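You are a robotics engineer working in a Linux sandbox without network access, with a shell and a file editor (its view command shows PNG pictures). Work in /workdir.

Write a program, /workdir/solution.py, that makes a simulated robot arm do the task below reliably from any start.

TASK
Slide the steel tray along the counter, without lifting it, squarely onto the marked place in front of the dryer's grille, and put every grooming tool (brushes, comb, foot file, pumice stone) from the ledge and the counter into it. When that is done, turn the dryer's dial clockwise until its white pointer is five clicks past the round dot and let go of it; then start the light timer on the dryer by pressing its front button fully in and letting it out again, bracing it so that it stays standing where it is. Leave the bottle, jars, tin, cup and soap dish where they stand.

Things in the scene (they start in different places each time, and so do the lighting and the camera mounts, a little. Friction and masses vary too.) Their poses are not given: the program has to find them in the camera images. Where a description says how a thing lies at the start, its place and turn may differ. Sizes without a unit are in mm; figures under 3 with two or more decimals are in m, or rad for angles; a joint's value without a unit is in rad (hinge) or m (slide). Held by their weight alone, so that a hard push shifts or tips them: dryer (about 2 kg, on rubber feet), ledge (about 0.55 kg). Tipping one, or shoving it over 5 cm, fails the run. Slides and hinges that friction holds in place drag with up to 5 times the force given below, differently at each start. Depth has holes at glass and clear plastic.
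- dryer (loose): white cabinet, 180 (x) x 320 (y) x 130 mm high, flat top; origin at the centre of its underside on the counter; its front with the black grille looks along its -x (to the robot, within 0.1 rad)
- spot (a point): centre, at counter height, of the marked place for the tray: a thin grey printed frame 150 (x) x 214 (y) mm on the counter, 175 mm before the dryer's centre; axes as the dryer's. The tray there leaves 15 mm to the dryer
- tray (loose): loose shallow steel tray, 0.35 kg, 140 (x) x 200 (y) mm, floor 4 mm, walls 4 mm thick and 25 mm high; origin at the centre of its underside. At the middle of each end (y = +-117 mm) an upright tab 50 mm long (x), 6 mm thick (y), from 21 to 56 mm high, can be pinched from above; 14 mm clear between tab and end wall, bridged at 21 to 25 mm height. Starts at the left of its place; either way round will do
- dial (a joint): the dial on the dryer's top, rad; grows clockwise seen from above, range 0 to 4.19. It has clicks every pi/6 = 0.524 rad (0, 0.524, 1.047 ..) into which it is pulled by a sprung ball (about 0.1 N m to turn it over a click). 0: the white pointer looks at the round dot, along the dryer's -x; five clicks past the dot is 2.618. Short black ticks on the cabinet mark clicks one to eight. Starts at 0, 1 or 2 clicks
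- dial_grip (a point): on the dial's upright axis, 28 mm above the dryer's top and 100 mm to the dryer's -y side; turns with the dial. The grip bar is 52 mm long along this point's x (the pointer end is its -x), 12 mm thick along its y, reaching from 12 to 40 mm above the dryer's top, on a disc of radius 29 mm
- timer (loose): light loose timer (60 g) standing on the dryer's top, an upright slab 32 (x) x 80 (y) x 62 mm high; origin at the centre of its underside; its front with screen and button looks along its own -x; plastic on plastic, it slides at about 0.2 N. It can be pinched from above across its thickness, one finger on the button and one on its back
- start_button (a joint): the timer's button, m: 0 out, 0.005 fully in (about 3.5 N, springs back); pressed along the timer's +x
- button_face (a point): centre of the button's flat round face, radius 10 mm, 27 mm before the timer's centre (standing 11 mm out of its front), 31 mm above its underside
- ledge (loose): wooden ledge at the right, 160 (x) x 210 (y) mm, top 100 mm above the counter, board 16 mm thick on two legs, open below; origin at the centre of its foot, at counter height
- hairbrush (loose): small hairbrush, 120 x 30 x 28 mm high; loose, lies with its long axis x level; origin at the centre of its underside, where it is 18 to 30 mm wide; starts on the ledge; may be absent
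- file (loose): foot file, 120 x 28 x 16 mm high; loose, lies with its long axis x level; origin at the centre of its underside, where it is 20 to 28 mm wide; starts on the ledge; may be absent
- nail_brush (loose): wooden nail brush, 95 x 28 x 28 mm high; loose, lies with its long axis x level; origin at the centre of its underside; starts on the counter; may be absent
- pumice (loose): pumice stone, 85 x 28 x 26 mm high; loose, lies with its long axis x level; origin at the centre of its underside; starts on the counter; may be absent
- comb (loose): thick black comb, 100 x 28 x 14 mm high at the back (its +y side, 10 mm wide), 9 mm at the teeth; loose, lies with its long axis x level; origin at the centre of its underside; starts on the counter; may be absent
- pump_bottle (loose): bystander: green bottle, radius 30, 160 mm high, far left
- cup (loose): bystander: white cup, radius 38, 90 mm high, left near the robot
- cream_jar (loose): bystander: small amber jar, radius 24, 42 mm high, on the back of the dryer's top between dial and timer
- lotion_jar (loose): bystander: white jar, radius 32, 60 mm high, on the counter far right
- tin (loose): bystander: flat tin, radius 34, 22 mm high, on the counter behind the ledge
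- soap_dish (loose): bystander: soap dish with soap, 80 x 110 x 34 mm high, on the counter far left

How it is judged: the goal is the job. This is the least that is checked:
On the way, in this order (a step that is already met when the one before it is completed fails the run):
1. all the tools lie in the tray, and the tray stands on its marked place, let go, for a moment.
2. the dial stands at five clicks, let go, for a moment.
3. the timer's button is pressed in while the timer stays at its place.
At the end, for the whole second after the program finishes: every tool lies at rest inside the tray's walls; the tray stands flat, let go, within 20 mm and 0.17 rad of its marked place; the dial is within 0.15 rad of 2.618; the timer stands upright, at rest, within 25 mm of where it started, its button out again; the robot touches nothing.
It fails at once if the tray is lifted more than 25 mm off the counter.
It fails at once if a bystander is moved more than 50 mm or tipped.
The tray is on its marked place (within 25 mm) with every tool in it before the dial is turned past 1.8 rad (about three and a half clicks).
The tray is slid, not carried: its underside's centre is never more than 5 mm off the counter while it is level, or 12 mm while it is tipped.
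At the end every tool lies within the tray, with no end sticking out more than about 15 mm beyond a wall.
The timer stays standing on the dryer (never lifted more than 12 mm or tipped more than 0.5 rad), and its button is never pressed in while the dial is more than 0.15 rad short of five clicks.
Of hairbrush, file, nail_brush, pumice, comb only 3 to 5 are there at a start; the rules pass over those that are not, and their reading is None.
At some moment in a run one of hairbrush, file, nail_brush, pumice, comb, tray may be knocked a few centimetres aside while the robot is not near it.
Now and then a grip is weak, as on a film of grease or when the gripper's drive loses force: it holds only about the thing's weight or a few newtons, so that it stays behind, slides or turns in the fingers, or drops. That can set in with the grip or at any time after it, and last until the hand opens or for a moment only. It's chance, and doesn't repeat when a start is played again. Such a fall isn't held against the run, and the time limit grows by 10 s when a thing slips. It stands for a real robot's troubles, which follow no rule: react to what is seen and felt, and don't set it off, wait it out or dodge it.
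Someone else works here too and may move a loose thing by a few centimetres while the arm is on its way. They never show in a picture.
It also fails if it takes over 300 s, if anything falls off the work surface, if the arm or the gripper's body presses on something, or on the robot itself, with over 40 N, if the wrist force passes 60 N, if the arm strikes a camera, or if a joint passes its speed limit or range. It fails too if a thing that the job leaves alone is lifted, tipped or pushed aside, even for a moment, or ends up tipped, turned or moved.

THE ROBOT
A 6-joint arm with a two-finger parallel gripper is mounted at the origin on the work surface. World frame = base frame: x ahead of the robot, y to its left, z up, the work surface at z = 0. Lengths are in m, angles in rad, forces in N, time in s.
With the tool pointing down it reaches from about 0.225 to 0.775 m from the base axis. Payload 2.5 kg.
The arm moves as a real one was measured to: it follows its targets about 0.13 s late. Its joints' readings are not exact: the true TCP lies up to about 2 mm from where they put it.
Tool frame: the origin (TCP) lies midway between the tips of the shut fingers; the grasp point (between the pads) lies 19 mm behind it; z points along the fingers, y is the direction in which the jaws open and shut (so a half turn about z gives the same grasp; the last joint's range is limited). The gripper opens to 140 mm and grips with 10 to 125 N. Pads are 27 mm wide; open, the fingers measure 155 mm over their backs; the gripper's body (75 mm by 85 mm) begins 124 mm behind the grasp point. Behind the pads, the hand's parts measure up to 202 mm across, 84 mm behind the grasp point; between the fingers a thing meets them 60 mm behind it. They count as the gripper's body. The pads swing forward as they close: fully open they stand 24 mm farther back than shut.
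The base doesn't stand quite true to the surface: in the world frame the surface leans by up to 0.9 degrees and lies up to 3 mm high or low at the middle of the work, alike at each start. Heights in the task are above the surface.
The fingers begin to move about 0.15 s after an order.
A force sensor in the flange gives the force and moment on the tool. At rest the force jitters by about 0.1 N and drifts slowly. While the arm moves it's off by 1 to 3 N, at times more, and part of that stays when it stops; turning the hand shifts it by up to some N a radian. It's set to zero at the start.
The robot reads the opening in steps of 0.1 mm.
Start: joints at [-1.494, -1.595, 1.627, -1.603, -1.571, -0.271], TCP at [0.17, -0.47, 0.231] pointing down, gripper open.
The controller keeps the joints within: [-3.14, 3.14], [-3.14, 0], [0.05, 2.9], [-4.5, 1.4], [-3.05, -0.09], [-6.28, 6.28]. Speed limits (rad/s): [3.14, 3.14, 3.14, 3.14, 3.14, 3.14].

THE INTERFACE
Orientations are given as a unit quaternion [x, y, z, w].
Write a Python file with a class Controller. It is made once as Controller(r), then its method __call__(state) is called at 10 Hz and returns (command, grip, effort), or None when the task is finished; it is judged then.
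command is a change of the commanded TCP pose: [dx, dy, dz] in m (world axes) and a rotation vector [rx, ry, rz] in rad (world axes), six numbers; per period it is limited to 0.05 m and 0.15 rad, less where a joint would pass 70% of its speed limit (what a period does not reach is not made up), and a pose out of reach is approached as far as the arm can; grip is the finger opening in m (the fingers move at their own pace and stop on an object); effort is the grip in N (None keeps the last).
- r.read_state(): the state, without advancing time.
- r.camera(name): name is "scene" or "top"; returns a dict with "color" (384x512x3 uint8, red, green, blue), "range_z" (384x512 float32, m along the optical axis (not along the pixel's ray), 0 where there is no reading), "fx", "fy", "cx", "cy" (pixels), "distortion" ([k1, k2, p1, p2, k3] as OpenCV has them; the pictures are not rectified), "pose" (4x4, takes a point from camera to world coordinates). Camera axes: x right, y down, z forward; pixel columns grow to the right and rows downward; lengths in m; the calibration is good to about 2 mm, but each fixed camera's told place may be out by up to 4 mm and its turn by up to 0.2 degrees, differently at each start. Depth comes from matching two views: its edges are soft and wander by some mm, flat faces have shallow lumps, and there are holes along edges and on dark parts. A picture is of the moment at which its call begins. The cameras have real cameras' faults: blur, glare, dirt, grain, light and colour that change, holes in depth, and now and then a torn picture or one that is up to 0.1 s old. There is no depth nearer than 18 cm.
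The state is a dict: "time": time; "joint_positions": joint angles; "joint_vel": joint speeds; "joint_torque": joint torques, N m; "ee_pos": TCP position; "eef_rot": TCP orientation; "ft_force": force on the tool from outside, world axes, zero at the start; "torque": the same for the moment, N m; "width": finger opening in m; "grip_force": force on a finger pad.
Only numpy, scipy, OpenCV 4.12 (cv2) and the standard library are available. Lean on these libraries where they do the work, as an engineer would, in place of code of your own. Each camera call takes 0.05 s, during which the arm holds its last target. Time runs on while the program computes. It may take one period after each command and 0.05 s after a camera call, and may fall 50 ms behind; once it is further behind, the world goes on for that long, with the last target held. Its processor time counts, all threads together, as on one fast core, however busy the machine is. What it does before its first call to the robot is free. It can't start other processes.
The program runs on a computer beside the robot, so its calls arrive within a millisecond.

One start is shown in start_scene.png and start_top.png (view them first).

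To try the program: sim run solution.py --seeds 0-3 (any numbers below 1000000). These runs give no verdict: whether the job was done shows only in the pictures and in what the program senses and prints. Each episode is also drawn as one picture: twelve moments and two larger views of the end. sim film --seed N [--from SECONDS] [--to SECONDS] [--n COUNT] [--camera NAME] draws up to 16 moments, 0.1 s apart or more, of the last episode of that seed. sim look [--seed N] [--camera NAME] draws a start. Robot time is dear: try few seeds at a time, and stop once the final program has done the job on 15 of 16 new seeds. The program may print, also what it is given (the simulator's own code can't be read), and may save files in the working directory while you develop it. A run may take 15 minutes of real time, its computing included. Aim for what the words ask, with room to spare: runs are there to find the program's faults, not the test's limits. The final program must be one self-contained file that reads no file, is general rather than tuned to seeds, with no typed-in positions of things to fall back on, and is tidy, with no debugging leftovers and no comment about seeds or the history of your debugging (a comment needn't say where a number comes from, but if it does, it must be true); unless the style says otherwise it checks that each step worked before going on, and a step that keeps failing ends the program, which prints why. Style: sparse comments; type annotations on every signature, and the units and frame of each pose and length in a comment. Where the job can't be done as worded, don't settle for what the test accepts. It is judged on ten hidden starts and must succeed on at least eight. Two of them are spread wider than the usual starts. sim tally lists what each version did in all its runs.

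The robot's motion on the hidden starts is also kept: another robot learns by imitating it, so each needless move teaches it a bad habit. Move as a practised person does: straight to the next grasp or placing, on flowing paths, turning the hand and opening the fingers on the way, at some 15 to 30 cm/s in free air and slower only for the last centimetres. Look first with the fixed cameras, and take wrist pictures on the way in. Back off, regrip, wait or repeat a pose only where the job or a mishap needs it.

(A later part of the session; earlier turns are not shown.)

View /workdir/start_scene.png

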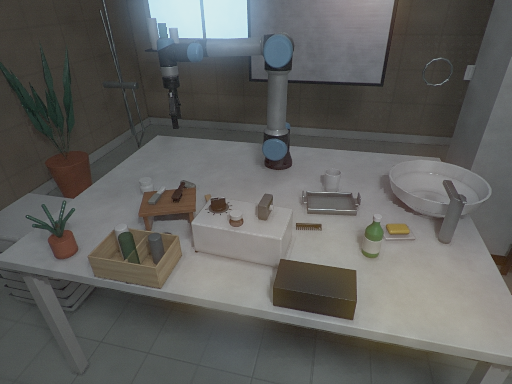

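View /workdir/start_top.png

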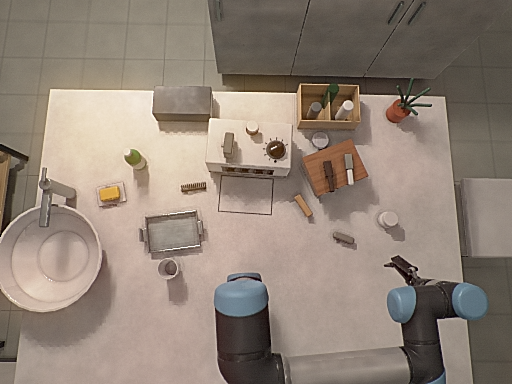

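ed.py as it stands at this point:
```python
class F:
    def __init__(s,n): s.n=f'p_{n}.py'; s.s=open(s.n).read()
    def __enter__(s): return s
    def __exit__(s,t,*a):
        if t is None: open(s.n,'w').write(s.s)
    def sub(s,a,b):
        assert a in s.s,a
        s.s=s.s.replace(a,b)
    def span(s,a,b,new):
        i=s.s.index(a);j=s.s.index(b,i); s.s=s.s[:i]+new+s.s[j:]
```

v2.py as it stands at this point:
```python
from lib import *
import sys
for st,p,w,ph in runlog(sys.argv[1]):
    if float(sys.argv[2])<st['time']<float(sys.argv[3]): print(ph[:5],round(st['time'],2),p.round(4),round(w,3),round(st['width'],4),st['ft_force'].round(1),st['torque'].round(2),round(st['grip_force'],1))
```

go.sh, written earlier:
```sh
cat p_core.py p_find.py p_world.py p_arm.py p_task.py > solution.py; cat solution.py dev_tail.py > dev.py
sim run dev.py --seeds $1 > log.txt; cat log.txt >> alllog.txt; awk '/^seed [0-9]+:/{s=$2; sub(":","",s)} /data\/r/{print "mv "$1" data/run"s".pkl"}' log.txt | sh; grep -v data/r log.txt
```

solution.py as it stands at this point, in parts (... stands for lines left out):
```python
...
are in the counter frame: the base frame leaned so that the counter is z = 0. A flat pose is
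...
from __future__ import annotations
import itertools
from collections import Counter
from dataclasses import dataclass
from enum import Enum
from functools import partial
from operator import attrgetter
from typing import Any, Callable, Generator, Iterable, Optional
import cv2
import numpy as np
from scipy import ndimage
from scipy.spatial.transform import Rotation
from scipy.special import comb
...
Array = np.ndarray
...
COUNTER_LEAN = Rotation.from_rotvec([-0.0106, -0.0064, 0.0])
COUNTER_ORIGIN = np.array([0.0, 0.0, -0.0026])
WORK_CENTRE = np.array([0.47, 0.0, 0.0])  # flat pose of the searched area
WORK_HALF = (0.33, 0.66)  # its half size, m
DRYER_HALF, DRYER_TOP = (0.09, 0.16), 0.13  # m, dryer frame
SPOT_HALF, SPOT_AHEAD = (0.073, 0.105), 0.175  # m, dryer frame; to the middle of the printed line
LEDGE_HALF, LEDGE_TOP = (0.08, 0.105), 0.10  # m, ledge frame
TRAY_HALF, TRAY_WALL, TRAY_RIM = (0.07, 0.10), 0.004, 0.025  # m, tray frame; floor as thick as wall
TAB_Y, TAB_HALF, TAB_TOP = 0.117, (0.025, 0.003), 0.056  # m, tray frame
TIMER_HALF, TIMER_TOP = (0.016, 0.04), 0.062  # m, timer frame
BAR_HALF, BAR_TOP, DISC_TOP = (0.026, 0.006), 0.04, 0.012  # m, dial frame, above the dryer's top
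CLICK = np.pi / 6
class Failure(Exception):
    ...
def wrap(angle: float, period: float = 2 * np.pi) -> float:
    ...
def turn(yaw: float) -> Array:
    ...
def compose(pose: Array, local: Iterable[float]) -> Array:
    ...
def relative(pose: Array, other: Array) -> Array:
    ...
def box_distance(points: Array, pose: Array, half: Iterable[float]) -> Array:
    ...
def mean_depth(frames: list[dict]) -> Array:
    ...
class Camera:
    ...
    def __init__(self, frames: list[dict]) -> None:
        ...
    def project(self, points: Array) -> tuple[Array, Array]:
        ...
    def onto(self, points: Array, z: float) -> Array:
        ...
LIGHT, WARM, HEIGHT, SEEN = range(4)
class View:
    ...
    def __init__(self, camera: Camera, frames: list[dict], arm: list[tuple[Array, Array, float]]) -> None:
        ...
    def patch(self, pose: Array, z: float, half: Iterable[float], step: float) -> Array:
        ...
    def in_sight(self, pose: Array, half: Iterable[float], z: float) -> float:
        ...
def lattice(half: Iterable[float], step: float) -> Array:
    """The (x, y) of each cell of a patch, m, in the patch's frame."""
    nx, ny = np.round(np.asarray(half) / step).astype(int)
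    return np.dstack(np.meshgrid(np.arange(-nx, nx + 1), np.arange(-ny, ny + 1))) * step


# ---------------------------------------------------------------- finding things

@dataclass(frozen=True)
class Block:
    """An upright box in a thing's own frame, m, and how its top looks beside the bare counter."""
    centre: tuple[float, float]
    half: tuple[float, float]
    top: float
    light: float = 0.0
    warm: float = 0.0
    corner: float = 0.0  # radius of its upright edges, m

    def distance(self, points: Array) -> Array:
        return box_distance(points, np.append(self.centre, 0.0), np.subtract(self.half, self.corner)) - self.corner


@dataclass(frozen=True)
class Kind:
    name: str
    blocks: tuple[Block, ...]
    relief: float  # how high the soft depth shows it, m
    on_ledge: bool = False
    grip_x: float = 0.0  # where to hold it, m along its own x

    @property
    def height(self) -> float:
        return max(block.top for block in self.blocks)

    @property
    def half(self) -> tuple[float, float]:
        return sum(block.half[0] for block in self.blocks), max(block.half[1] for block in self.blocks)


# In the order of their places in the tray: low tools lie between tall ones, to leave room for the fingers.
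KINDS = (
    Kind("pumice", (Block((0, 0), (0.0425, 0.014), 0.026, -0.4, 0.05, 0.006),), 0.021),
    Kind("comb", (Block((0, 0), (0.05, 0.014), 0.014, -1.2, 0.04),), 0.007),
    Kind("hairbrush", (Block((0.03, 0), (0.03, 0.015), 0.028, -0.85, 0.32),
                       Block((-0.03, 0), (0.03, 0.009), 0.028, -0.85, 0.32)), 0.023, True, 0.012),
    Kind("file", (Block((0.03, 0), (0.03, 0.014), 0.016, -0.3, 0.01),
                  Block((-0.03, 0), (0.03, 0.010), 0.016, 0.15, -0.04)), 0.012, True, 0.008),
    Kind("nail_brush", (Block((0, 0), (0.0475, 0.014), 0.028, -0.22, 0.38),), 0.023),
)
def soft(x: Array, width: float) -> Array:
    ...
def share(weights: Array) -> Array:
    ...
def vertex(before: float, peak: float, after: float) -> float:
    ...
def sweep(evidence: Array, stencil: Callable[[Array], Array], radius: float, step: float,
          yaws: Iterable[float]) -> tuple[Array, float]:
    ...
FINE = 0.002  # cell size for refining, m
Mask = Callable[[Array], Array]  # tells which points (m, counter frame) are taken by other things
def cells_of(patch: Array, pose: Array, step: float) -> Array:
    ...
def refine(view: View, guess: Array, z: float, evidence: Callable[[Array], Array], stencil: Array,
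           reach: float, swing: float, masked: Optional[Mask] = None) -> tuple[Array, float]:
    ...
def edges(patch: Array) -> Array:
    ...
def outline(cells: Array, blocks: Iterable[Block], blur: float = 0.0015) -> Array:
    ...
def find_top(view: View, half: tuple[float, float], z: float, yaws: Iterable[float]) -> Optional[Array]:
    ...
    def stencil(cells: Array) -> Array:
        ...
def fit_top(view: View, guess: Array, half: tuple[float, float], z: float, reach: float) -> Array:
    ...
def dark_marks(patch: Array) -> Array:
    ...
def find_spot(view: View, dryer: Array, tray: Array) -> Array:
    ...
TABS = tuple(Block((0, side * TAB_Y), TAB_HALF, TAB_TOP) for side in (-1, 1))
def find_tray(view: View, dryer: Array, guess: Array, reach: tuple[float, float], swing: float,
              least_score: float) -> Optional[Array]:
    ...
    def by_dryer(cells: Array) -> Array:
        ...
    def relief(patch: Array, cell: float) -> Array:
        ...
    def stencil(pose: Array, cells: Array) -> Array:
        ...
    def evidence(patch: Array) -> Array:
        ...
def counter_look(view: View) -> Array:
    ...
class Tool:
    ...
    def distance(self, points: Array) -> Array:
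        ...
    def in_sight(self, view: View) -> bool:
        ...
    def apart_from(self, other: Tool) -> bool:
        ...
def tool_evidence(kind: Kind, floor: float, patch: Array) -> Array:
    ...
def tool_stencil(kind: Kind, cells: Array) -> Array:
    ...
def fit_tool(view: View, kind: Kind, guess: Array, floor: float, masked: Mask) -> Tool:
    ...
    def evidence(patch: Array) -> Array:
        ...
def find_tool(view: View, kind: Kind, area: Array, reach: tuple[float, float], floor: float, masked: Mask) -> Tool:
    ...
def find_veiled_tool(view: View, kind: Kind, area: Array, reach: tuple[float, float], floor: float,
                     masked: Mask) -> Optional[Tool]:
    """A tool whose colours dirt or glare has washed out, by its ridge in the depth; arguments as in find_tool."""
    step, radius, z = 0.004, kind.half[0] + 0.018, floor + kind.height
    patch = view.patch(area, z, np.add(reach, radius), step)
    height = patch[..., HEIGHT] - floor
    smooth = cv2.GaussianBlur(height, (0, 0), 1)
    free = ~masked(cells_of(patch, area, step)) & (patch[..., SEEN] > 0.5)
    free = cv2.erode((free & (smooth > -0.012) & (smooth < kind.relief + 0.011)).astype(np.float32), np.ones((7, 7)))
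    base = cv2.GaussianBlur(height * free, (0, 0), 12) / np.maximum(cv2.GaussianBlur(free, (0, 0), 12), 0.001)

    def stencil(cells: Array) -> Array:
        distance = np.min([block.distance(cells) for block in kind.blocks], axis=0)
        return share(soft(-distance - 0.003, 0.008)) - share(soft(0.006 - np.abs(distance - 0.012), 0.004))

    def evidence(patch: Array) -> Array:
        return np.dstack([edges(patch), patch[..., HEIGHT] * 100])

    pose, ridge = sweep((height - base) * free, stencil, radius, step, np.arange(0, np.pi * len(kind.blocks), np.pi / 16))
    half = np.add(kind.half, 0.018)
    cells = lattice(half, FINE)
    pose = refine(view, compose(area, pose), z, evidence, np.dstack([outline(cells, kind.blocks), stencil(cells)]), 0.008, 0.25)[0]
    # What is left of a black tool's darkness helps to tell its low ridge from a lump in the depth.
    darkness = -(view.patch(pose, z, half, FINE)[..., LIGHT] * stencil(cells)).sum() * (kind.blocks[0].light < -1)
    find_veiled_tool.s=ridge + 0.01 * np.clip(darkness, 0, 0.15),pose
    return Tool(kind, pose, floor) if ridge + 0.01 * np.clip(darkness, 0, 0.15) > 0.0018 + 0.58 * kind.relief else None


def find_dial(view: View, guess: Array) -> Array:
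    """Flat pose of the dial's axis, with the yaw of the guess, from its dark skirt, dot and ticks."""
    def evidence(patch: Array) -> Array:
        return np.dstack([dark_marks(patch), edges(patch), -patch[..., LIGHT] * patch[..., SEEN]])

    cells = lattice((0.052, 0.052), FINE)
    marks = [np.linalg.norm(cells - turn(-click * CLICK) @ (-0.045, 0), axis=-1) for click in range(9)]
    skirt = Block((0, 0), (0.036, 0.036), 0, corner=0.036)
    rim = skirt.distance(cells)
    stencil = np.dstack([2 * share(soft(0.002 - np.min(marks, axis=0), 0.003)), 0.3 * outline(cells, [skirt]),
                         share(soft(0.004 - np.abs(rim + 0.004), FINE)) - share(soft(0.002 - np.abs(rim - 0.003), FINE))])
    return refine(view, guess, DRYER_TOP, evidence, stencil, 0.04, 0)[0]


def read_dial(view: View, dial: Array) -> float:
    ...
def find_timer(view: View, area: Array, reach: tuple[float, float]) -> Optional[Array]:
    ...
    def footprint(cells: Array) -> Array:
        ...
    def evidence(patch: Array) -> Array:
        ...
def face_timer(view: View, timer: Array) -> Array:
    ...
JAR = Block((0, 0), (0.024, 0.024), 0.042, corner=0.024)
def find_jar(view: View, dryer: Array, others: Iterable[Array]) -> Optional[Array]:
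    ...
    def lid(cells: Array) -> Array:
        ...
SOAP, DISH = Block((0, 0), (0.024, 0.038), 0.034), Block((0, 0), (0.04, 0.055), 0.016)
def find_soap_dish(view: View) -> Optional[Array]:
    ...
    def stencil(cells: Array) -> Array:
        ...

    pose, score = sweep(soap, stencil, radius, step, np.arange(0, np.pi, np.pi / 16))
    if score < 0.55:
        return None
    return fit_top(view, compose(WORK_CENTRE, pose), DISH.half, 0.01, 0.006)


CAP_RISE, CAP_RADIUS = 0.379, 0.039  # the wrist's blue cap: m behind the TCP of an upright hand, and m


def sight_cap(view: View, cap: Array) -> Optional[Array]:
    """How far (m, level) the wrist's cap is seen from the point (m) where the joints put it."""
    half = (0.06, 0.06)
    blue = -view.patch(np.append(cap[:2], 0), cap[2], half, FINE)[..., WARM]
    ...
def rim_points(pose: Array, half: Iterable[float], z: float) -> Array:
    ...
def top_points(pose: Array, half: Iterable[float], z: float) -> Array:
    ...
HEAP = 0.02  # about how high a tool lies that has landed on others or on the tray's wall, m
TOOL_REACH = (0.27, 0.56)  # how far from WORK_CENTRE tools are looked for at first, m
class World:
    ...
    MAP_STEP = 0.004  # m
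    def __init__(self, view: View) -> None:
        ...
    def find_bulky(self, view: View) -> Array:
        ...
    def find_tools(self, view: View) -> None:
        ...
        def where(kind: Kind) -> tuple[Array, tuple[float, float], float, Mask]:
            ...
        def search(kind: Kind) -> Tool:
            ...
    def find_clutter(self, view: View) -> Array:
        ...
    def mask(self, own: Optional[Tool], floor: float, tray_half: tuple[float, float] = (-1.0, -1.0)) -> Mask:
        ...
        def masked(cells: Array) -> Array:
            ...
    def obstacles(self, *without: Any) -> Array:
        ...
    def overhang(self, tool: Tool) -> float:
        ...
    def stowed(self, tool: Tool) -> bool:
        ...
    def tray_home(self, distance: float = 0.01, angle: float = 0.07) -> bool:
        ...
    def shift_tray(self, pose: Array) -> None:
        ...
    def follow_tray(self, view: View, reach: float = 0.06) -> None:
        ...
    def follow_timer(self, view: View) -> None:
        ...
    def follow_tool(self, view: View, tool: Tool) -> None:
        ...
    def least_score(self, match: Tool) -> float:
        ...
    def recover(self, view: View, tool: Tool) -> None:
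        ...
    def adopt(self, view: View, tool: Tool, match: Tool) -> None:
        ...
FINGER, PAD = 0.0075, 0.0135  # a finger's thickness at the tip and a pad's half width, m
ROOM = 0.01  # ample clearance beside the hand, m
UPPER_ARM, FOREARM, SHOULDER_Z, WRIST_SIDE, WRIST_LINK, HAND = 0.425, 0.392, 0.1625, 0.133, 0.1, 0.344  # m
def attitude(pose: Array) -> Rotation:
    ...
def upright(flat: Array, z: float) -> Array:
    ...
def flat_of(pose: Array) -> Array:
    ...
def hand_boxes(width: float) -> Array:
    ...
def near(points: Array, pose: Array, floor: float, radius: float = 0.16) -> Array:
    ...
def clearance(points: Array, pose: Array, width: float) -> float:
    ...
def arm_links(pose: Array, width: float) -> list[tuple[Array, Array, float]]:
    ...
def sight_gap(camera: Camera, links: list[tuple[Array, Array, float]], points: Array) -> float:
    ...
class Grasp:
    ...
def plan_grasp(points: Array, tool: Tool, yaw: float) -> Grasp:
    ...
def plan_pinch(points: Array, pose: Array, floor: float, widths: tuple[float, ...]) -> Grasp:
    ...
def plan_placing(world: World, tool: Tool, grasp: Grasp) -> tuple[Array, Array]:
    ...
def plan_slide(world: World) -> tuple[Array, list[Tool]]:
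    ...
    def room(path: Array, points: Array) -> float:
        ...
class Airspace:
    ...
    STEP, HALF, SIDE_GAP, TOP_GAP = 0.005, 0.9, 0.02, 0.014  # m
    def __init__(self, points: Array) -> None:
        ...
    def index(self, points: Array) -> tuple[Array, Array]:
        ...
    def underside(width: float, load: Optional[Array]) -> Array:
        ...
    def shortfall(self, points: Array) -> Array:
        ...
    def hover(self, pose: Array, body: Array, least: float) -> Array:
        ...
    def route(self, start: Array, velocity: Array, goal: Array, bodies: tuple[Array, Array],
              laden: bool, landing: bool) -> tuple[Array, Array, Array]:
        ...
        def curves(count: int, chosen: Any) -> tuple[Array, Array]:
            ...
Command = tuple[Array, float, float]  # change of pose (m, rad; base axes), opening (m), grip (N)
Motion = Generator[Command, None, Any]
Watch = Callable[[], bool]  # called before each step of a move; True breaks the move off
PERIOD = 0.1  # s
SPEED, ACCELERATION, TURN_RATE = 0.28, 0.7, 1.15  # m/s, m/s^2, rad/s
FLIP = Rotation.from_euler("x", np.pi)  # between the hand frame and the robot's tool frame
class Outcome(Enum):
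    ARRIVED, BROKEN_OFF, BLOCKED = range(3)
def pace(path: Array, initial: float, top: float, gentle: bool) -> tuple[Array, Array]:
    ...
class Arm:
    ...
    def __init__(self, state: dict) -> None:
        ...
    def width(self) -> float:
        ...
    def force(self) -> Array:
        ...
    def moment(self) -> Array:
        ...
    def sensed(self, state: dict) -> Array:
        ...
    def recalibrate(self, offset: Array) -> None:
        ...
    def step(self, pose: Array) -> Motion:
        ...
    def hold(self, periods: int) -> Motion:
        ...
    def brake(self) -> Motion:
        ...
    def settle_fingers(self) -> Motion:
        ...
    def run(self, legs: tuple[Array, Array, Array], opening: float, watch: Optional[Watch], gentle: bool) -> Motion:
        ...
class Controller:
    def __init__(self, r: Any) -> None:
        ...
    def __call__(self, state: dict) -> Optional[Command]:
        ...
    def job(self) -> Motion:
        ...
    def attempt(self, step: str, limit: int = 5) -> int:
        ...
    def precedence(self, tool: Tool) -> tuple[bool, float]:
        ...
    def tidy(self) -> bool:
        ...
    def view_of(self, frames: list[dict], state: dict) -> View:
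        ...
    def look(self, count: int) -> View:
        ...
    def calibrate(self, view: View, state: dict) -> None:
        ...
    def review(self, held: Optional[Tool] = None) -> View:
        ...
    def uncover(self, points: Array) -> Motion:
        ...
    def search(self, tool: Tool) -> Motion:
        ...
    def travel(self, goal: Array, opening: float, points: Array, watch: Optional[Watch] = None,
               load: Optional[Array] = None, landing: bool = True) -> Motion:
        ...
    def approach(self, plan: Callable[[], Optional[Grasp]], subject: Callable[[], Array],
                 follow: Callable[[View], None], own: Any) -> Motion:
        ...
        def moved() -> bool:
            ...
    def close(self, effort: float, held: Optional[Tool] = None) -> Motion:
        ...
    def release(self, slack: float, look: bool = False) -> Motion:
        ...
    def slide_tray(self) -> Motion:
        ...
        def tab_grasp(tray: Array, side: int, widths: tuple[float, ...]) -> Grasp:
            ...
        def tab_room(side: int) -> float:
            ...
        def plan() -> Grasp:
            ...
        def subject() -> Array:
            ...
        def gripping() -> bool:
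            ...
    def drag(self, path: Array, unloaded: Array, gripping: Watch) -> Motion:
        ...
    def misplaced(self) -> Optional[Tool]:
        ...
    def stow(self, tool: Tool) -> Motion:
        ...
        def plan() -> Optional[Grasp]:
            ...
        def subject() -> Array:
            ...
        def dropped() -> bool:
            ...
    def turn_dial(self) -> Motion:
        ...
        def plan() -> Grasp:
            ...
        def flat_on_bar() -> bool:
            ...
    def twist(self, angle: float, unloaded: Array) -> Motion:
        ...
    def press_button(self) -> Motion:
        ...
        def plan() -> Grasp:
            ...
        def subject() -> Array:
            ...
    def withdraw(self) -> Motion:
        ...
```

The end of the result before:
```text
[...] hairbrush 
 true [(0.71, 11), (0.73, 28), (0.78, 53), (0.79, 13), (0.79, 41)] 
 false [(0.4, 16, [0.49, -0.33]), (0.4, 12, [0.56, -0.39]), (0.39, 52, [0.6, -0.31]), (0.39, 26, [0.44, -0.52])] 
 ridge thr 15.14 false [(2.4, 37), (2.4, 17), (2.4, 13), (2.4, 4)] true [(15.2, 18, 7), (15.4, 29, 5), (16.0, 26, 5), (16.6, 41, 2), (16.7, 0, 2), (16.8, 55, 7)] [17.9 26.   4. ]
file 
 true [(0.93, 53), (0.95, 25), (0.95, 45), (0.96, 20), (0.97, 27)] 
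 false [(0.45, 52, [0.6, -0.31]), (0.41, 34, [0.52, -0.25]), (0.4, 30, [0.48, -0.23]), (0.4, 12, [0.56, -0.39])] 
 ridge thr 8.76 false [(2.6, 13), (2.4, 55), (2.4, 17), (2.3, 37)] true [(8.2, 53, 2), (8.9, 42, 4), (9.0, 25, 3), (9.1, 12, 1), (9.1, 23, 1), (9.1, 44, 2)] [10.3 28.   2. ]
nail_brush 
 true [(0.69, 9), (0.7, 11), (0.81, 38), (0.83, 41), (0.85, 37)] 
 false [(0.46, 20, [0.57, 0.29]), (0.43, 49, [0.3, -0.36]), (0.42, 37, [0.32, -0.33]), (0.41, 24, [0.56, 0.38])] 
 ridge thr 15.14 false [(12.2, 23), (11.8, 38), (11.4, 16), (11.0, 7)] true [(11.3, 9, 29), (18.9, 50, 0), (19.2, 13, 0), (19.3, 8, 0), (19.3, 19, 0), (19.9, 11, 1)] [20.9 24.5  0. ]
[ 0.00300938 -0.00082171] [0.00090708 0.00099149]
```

```bash
cd /workdir; python3 - <<'E'
from ed import F
with F('find') as f:
    f.span("    find_veiled_tool.s=","\n\ndef find_dial","    return Tool(kind, pose, floor) if ridge + 0.01 * np.clip(darkness, 0, 0.15) > kind.ridge else None\n")
    f.sub("    on_ledge: bool = False\n","    ridge: float  # the least rise over its surroundings that proves it by depth alone, m\n    on_ledge: bool = False\n")
    f.sub("0.006),), 0.021)","0.006),), 0.021, 0.0155)");f.sub("0.04),), 0.007)","0.04),), 0.007, 0.006)");f.sub(")), 0.023, True",")), 0.023, 0.012, True");f.sub(")), 0.012, True",")), 0.012, 0.006, True");f.sub("0.38),), 0.023)","0.38),), 0.023, 0.016)")
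    f.sub("= 0.379, 0.039","= 0.38, 0.039")
E
cat > inj.py <<'E'


rng=np.random.default_rng(int.from_bytes(os.urandom(4),'little'))
_D=Controller
class Controller(_D):
    drop=None; n=0
    def travel(s,goal,opening,points,watch=None,load=None,landing=True):
        if load is not None and s.n<3 and rng.random()<.4:
            s.n+=1; s.drop=[goal.copy(),rng.choice([.04,.07,.12,.2]),0]
        elif load is None and s.phase=='stow' and landing and s.n<3 and rng.random()<.15:
            s.n+=1; goal=goal.copy(); d=rng.choice([-.025,.025]); goal[:2]+=turn(goal[3])@(d,0); print('   INJECT offset',d)
        o=yield from super().travel(goal,opening,points,watch,load,landing)
        s.drop=None
        return o
    def __call__(s,st):
        o=super().__call__(st)
        if o is not None and s.drop and np.linalg.norm(s.arm.pose[:3]-s.drop[0][:3])<s.drop[1]+.03:
            s.drop[2]+=1
            if s.drop[2]==1: print('   INJECT drop',round(st['time'],1),s.drop[1])
            if s.drop[2]<=1: o=(o[0],.045,o[2])
        return o
E
sed -i 's/cat solution.py dev_tail.py > dev.py/cat solution.py dev_tail.py $2 > dev.py/' go.sh; sh go.sh 6,8,14,22 inj.py
```

```text
seed 6: stopped at 48.23 s: the force at the wrist passed 60 N (48.23 s, 4.08 s of it while the program computed)
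  peaks (forces smoothed over 0.04 s; joint_speed as a share of its limit): {'wrist_N': 61.67, 'joint_speed': 0.27}; upsets: ['hairbrush knocked at 23.6 s']
  printed:
    0.0 slide_tray 
    7.5 stow comb
       INJECT drop 11.0 0.2
       11.4 BROKEN_OFF at [ 0.458 -0.105  0.076] w 0.0101 F [-3.5 -0.1  0.4]
    11.4 search comb
    11.4 uncover 
       12.6 comb LOST d=[0. 0. 0.] 1.03->1.03 floor 0.000
    12.6 stow comb
       INJECT drop 16.2 0.07
    17.6 search comb
    17.6 uncover 
       19.1 comb LOST d=[0. 0. 0.] 0.70->0.70 floor 0.004
    19.1 stow file
       23.0 BROKEN_OFF at [ 0.538 -0.425  0.158] w 0.0006 F [-2.4 -0.7 -1.1]
    23.0 search file
    23.0 uncover 
       24.1 hairbrush MOVED d=[  64.   57. 1917.] 0.90->0.54 floor 0.100
       24.1 file LOST d=[0. 0. 0.] 1.07->1.07 floor 0.100
    24.1 search file
    24.1 uncover 
       25.8 hairbrush MOVED d=[  0.  -7. 246.] 0.54->0.73 floor 0.100
       25.8 file LOST d=[0. 0. 0.] 1.07->1.07 floor 0.100
    25.8 search file
    25.8 uncover 
       27.5 file LOST d=[0. 0. 0.] 1.07->1.07 floor 0.100
    27.5 search file
    27.5 uncover 
       29.1 file LOST d=[0. 0. 0.] 1.07->1.07 floor 0.100
    29.1 stow file
       INJECT drop 35.0 0.07
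    36.3 search file
    36.3 uncover 
       37.9 file LOST d=[0. 0. 0.] 0.70->0.70 floor 0.004
    37.9 search file
    37.9 uncover 
       39.6 file LOST d=[0. 0. 0.] 0.70->0.70 floor 0.004
    The file fell over the tray and is nowhere else; taking it to lie among the others.
    39.6 stow pumice
       46.7 BLOCKED at [0.508 0.025 0.028] w 0.0271 F [-2.8 -1.4  3.6]
    47.1 stow pumice
seed 8: stopped at 36.34 s: the force at the wrist passed 60 N (36.34 s, 0.97 s of it while the program computed)
  peaks (forces smoothed over 0.04 s; joint_speed as a share of its limit): {'wrist_N': 65.02, 'joint_speed': 0.27}; upsets: ['tray was moved 16 mm at 4.2 s', 'comb knocked at 19.2 s']
  printed:
    0.0 slide_tray 
       5.0 TRAY d=[ 6. 16.  9.] off=[-47. 323. -66.]
    7.9 stow comb
       INJECT drop 12.6 0.07
    13.9 search comb
    13.9 uncover 
       15.5 comb LOST d=[0. 0. 0.] 0.70->0.70 floor 0.004
    15.5 stow comb
       INJECT drop 18.1 0.04
       18.5 BROKEN_OFF at [ 0.44  -0.03   0.056] w 0.0101 F [ 3.6 -1.  -0.4]
    18.5 search comb
    18.5 uncover 
       19.8 comb LOST d=[0. 0. 0.] 0.92->0.92 floor 0.004
    19.8 stow comb
    24.3 stow file
       27.0 comb placed d=[ -0.   2. -17.] 0.70->0.88 floor 0.004
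    30.5 stow pumice
       INJECT drop 35.6 0.04
seed 14: ran (66.97 s, 2.17 s of it while the program computed)
  peaks (forces smoothed over 0.04 s; joint_speed as a share of its limit): {'wrist_N': 46.26, 'joint_speed': 0.35}; upsets: ['comb knocked at 56.0 s']
  printed:
    0.0 slide_tray 
    7.3 stow comb
       INJECT offset 0.025
       INJECT drop 13.0 0.04
    14.2 search comb
    14.2 uncover 
       14.5 BLOCKED at [ 0.489 -0.078  0.015] w 0.0189 F [0.3 0.5 1.3]
       14.7 comb LOST d=[0. 0. 0.] 0.70->0.70 floor 0.004
    14.7 search comb
    14.7 uncover 
       17.1 comb LOST d=[0. 0. 0.] 0.70->0.70 floor 0.004
    17.1 stow comb
    21.5 stow file
       INJECT offset 0.025
       24.3 comb placed d=[-1.  1. 16.] 0.70->0.81 floor 0.004
    28.1 stow pumice
       31.4 file placed d=[-27.  -0.  -2.] 0.70->0.75 floor 0.020
    32.4 stow file
    37.3 stow pumice
       40.7 file placed d=[7. 0. 0.] 0.70->0.73 floor 0.004
    44.2 stow hairbrush
       46.7 pumice placed d=[-8.  0.  0.] 0.70->0.84 floor 0.004
    49.9 stow nail_brush
       51.9 hairbrush placed d=[ -4.   1. -10.] 0.70->0.74 floor 0.004
    54.7 turn_dial 
       57.1 pumice MOVED d=[ 6. -1. -5.] 0.84->0.76 floor 0.004
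       57.1 nail_brush placed d=[  3.   1. -11.] 0.70->0.89 floor 0.004
    60.4 press_button 
    64.4 uncover 
    Done.
    cap [[1.5, 2.3], [-0.1, 3.6], [-0.1, 4.8], [0.9, 3.1], [-0.7, 4.7], [0.7, 4.3], [-0.9, 4.6], [2.5, 3.6], [1.4, 3.2], [-1.6, 4.2], [1.5, 3.6], [1.3, 3.6], [0.1, 4.5], [1.4, 4.2], [1.7, 4.7]]
    end [-0.  0.  0.] [('p', -2, -70, 0), ('c', -1, -33, 1), ('h', -3, 1, -1), ('f', 8, 33, 1), ('n', -2, 68, 178)]
seed 22: stopped at 20.14 s: the force at the wrist passed 60 N (20.14 s, 0.7 s of it while the program computed)
  peaks (forces smoothed over 0.04 s; joint_speed as a share of its limit): {'wrist_N': 62.25, 'joint_speed': 0.24}
  printed:
    0.0 slide_tray 
    7.8 stow comb
    15.0 stow file
       17.6 comb placed d=[  2.   1. -16.] 0.70->0.90 floor 0.004
       INJECT drop 19.5 0.04
seed 6 drawn, picture: /workdir/pics/film_72_6.png
seed 8 drawn, picture: /workdir/pics/film_72_8.png
seed 14 drawn, picture: /workdir/pics/film_72_14.png
seed 22 drawn, picture: /workdir/pics/film_72_22.png
4 run
```

```bash
cd /workdir; ls data/run6 data/run14 2>&1 | head -3; sim film --seed 6 --from 22 --to 48 --n 16 --camera top; python3 v2.py 14 12.8 15
```

```text
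ls: cannot access 'data/run6': No such file or directory
data/run14:
log
picture: /workdir/pics/part_0_6.png
stow 12.88 [ 0.4789 -0.0234  0.0751  0.0189  0.      0.    ] 0.0 0.027 [ 1.5  1.5 -0.8] [ 0.02  0.03 -0.02] 15.8
stow 12.97 [ 0.4823 -0.0493  0.0692 -0.0032  0.      0.    ] 0.0 0.027 [-0.6  1.8 -0.4] [ 0.02  0.04 -0.02] 15.8
stow 13.07 [ 0.4861 -0.0688  0.06   -0.019   0.      0.    ] 0.0 0.027 [ 0.   1.6 -1.3] [ 0.    0.03 -0.02] 15.8
stow 13.18 [ 0.4884 -0.0776  0.0475 -0.0257  0.      0.    ] 0.0 0.037 [0.4 1.4 1.2] [-0.07  0.02 -0.01] 0.0
stow 13.28 [ 0.4885 -0.078   0.0337 -0.026   0.      0.    ] 0.0 0.035 [ 0.5 -0.6  0. ] [-0.15 -0.02 -0.  ] 0.0
stow 13.38 [ 0.4885 -0.078   0.0236 -0.026   0.      0.    ] 0.0 0.0101 [ 0.3 -0.2 -0.7] [-0.14 -0.02 -0.02] 0.0
stow 13.47 [ 0.4885 -0.078   0.0164 -0.026   0.      0.    ] 0.0 0.0 [ 0.3 -0.5 -0.6] [-0.02  0.   -0.  ] 0.0
stow 13.57 [ 0.4885 -0.078   0.0113 -0.026   0.      0.    ] 0.0 0.0 [ 0.5 -0.4 -0.6] [ 0.02  0.01 -0.  ] 0.0
stow 13.68 [ 0.4885 -0.078   0.009  -0.026   0.      0.    ] 0.0 -0.0 [ 2.4 -0.3  1.9] [ 0.07 -0.29 -0.01] 0.0
stow 13.78 [ 0.4885 -0.078   0.009  -0.026   0.      0.    ] 0.0 -0.0 [ 0.1  0.3 -0.6] [ 0.03  0.01 -0.01] 0.0
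stow 13.88 [ 0.4885 -0.078   0.009  -0.026   0.      0.    ] 0.009 -0.0 [-8.2 -0.4 41.3] [0.05 2.83 0.04] 20.5
stow 13.97 [ 0.4885 -0.078   0.009  -0.026   0.      0.    ] 0.009 -0.0 [-7.7 -1.8 41.7] [-0.69  2.75  0.04] 20.6
stow 14.07 [ 0.4885 -0.078   0.009  -0.026   0.      0.    ] 0.009 0.0079 [-1.1 -5.8 40.8] [-1.77  0.71  0.05] 20.3
uncov 14.18 [ 0.4885 -0.078   0.0123 -0.026   0.      0.    ] 0.009 0.0089 [-3.6 -5.7 41. ] [-1.92  1.44  0.04] 21.0
uncov 14.28 [ 0.4886 -0.0781  0.0222 -0.026   0.      0.    ] 0.05 0.0089 [ 1.8 -3.8 25.2] [-1.54 -0.33  0.01] 12.7
uncov 14.38 [ 0.4889 -0.0783  0.0147 -0.026   0.      0.    ] 0.05 0.0089 [ 0.6  0.6 -2.2] [ 0.07  0.09 -0.02] 0.0
uncov 14.47 [ 0.4889 -0.0783  0.0147 -0.026   0.      0.    ] 0.05 0.0189 [0.3 0.5 1.3] [ 0.01 -0.02 -0.01] 0.0
uncov 14.57 [ 0.4889 -0.0783  0.0147 -0.026   0.      0.    ] 0.05 0.0438 [-0.2 -1.1 -0.2] [-0.11  0.03 -0.01] 0.6
uncov 14.68 [ 0.4889 -0.0807  0.0164 -0.026   0.      0.    ] 0.05 0.0501 [-0.8 -0.4  6. ] [0.11 0.51 0.04] 3.1
```

View /workdir/pics/part_0_6.png

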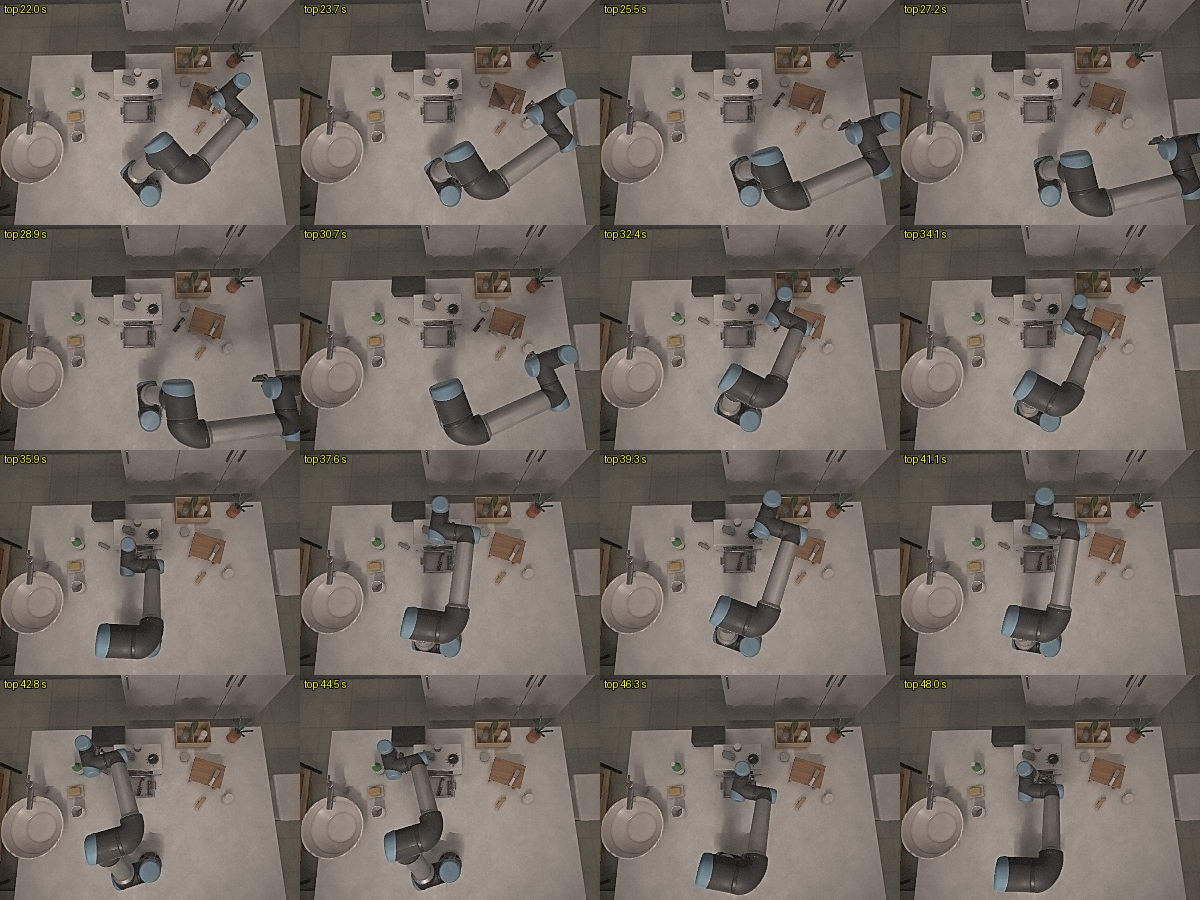

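```bash
cd /workdir; sim film --seed 6 --from 22.6 --to 27 --n 4 --camera top; sim film --seed 6 --from 22.2 --to 24.4 --n 12 --camera scene; python3 - <<'E'
import cv2,glob,os,numpy as np
f=sorted(glob.glob('pics/part*'),key=os.path.getmtime)[-2:]
a,b=[cv2.imread(x) for x in f];print(f,a.shape,b.shape)
E
```

```text
picture: /workdir/pics/part_1_6.png
picture: /workdir/pics/part_2_6.png
['pics/part_1_6.png', 'pics/part_2_6.png'] (900, 1200, 3) (675, 1200, 3)
```

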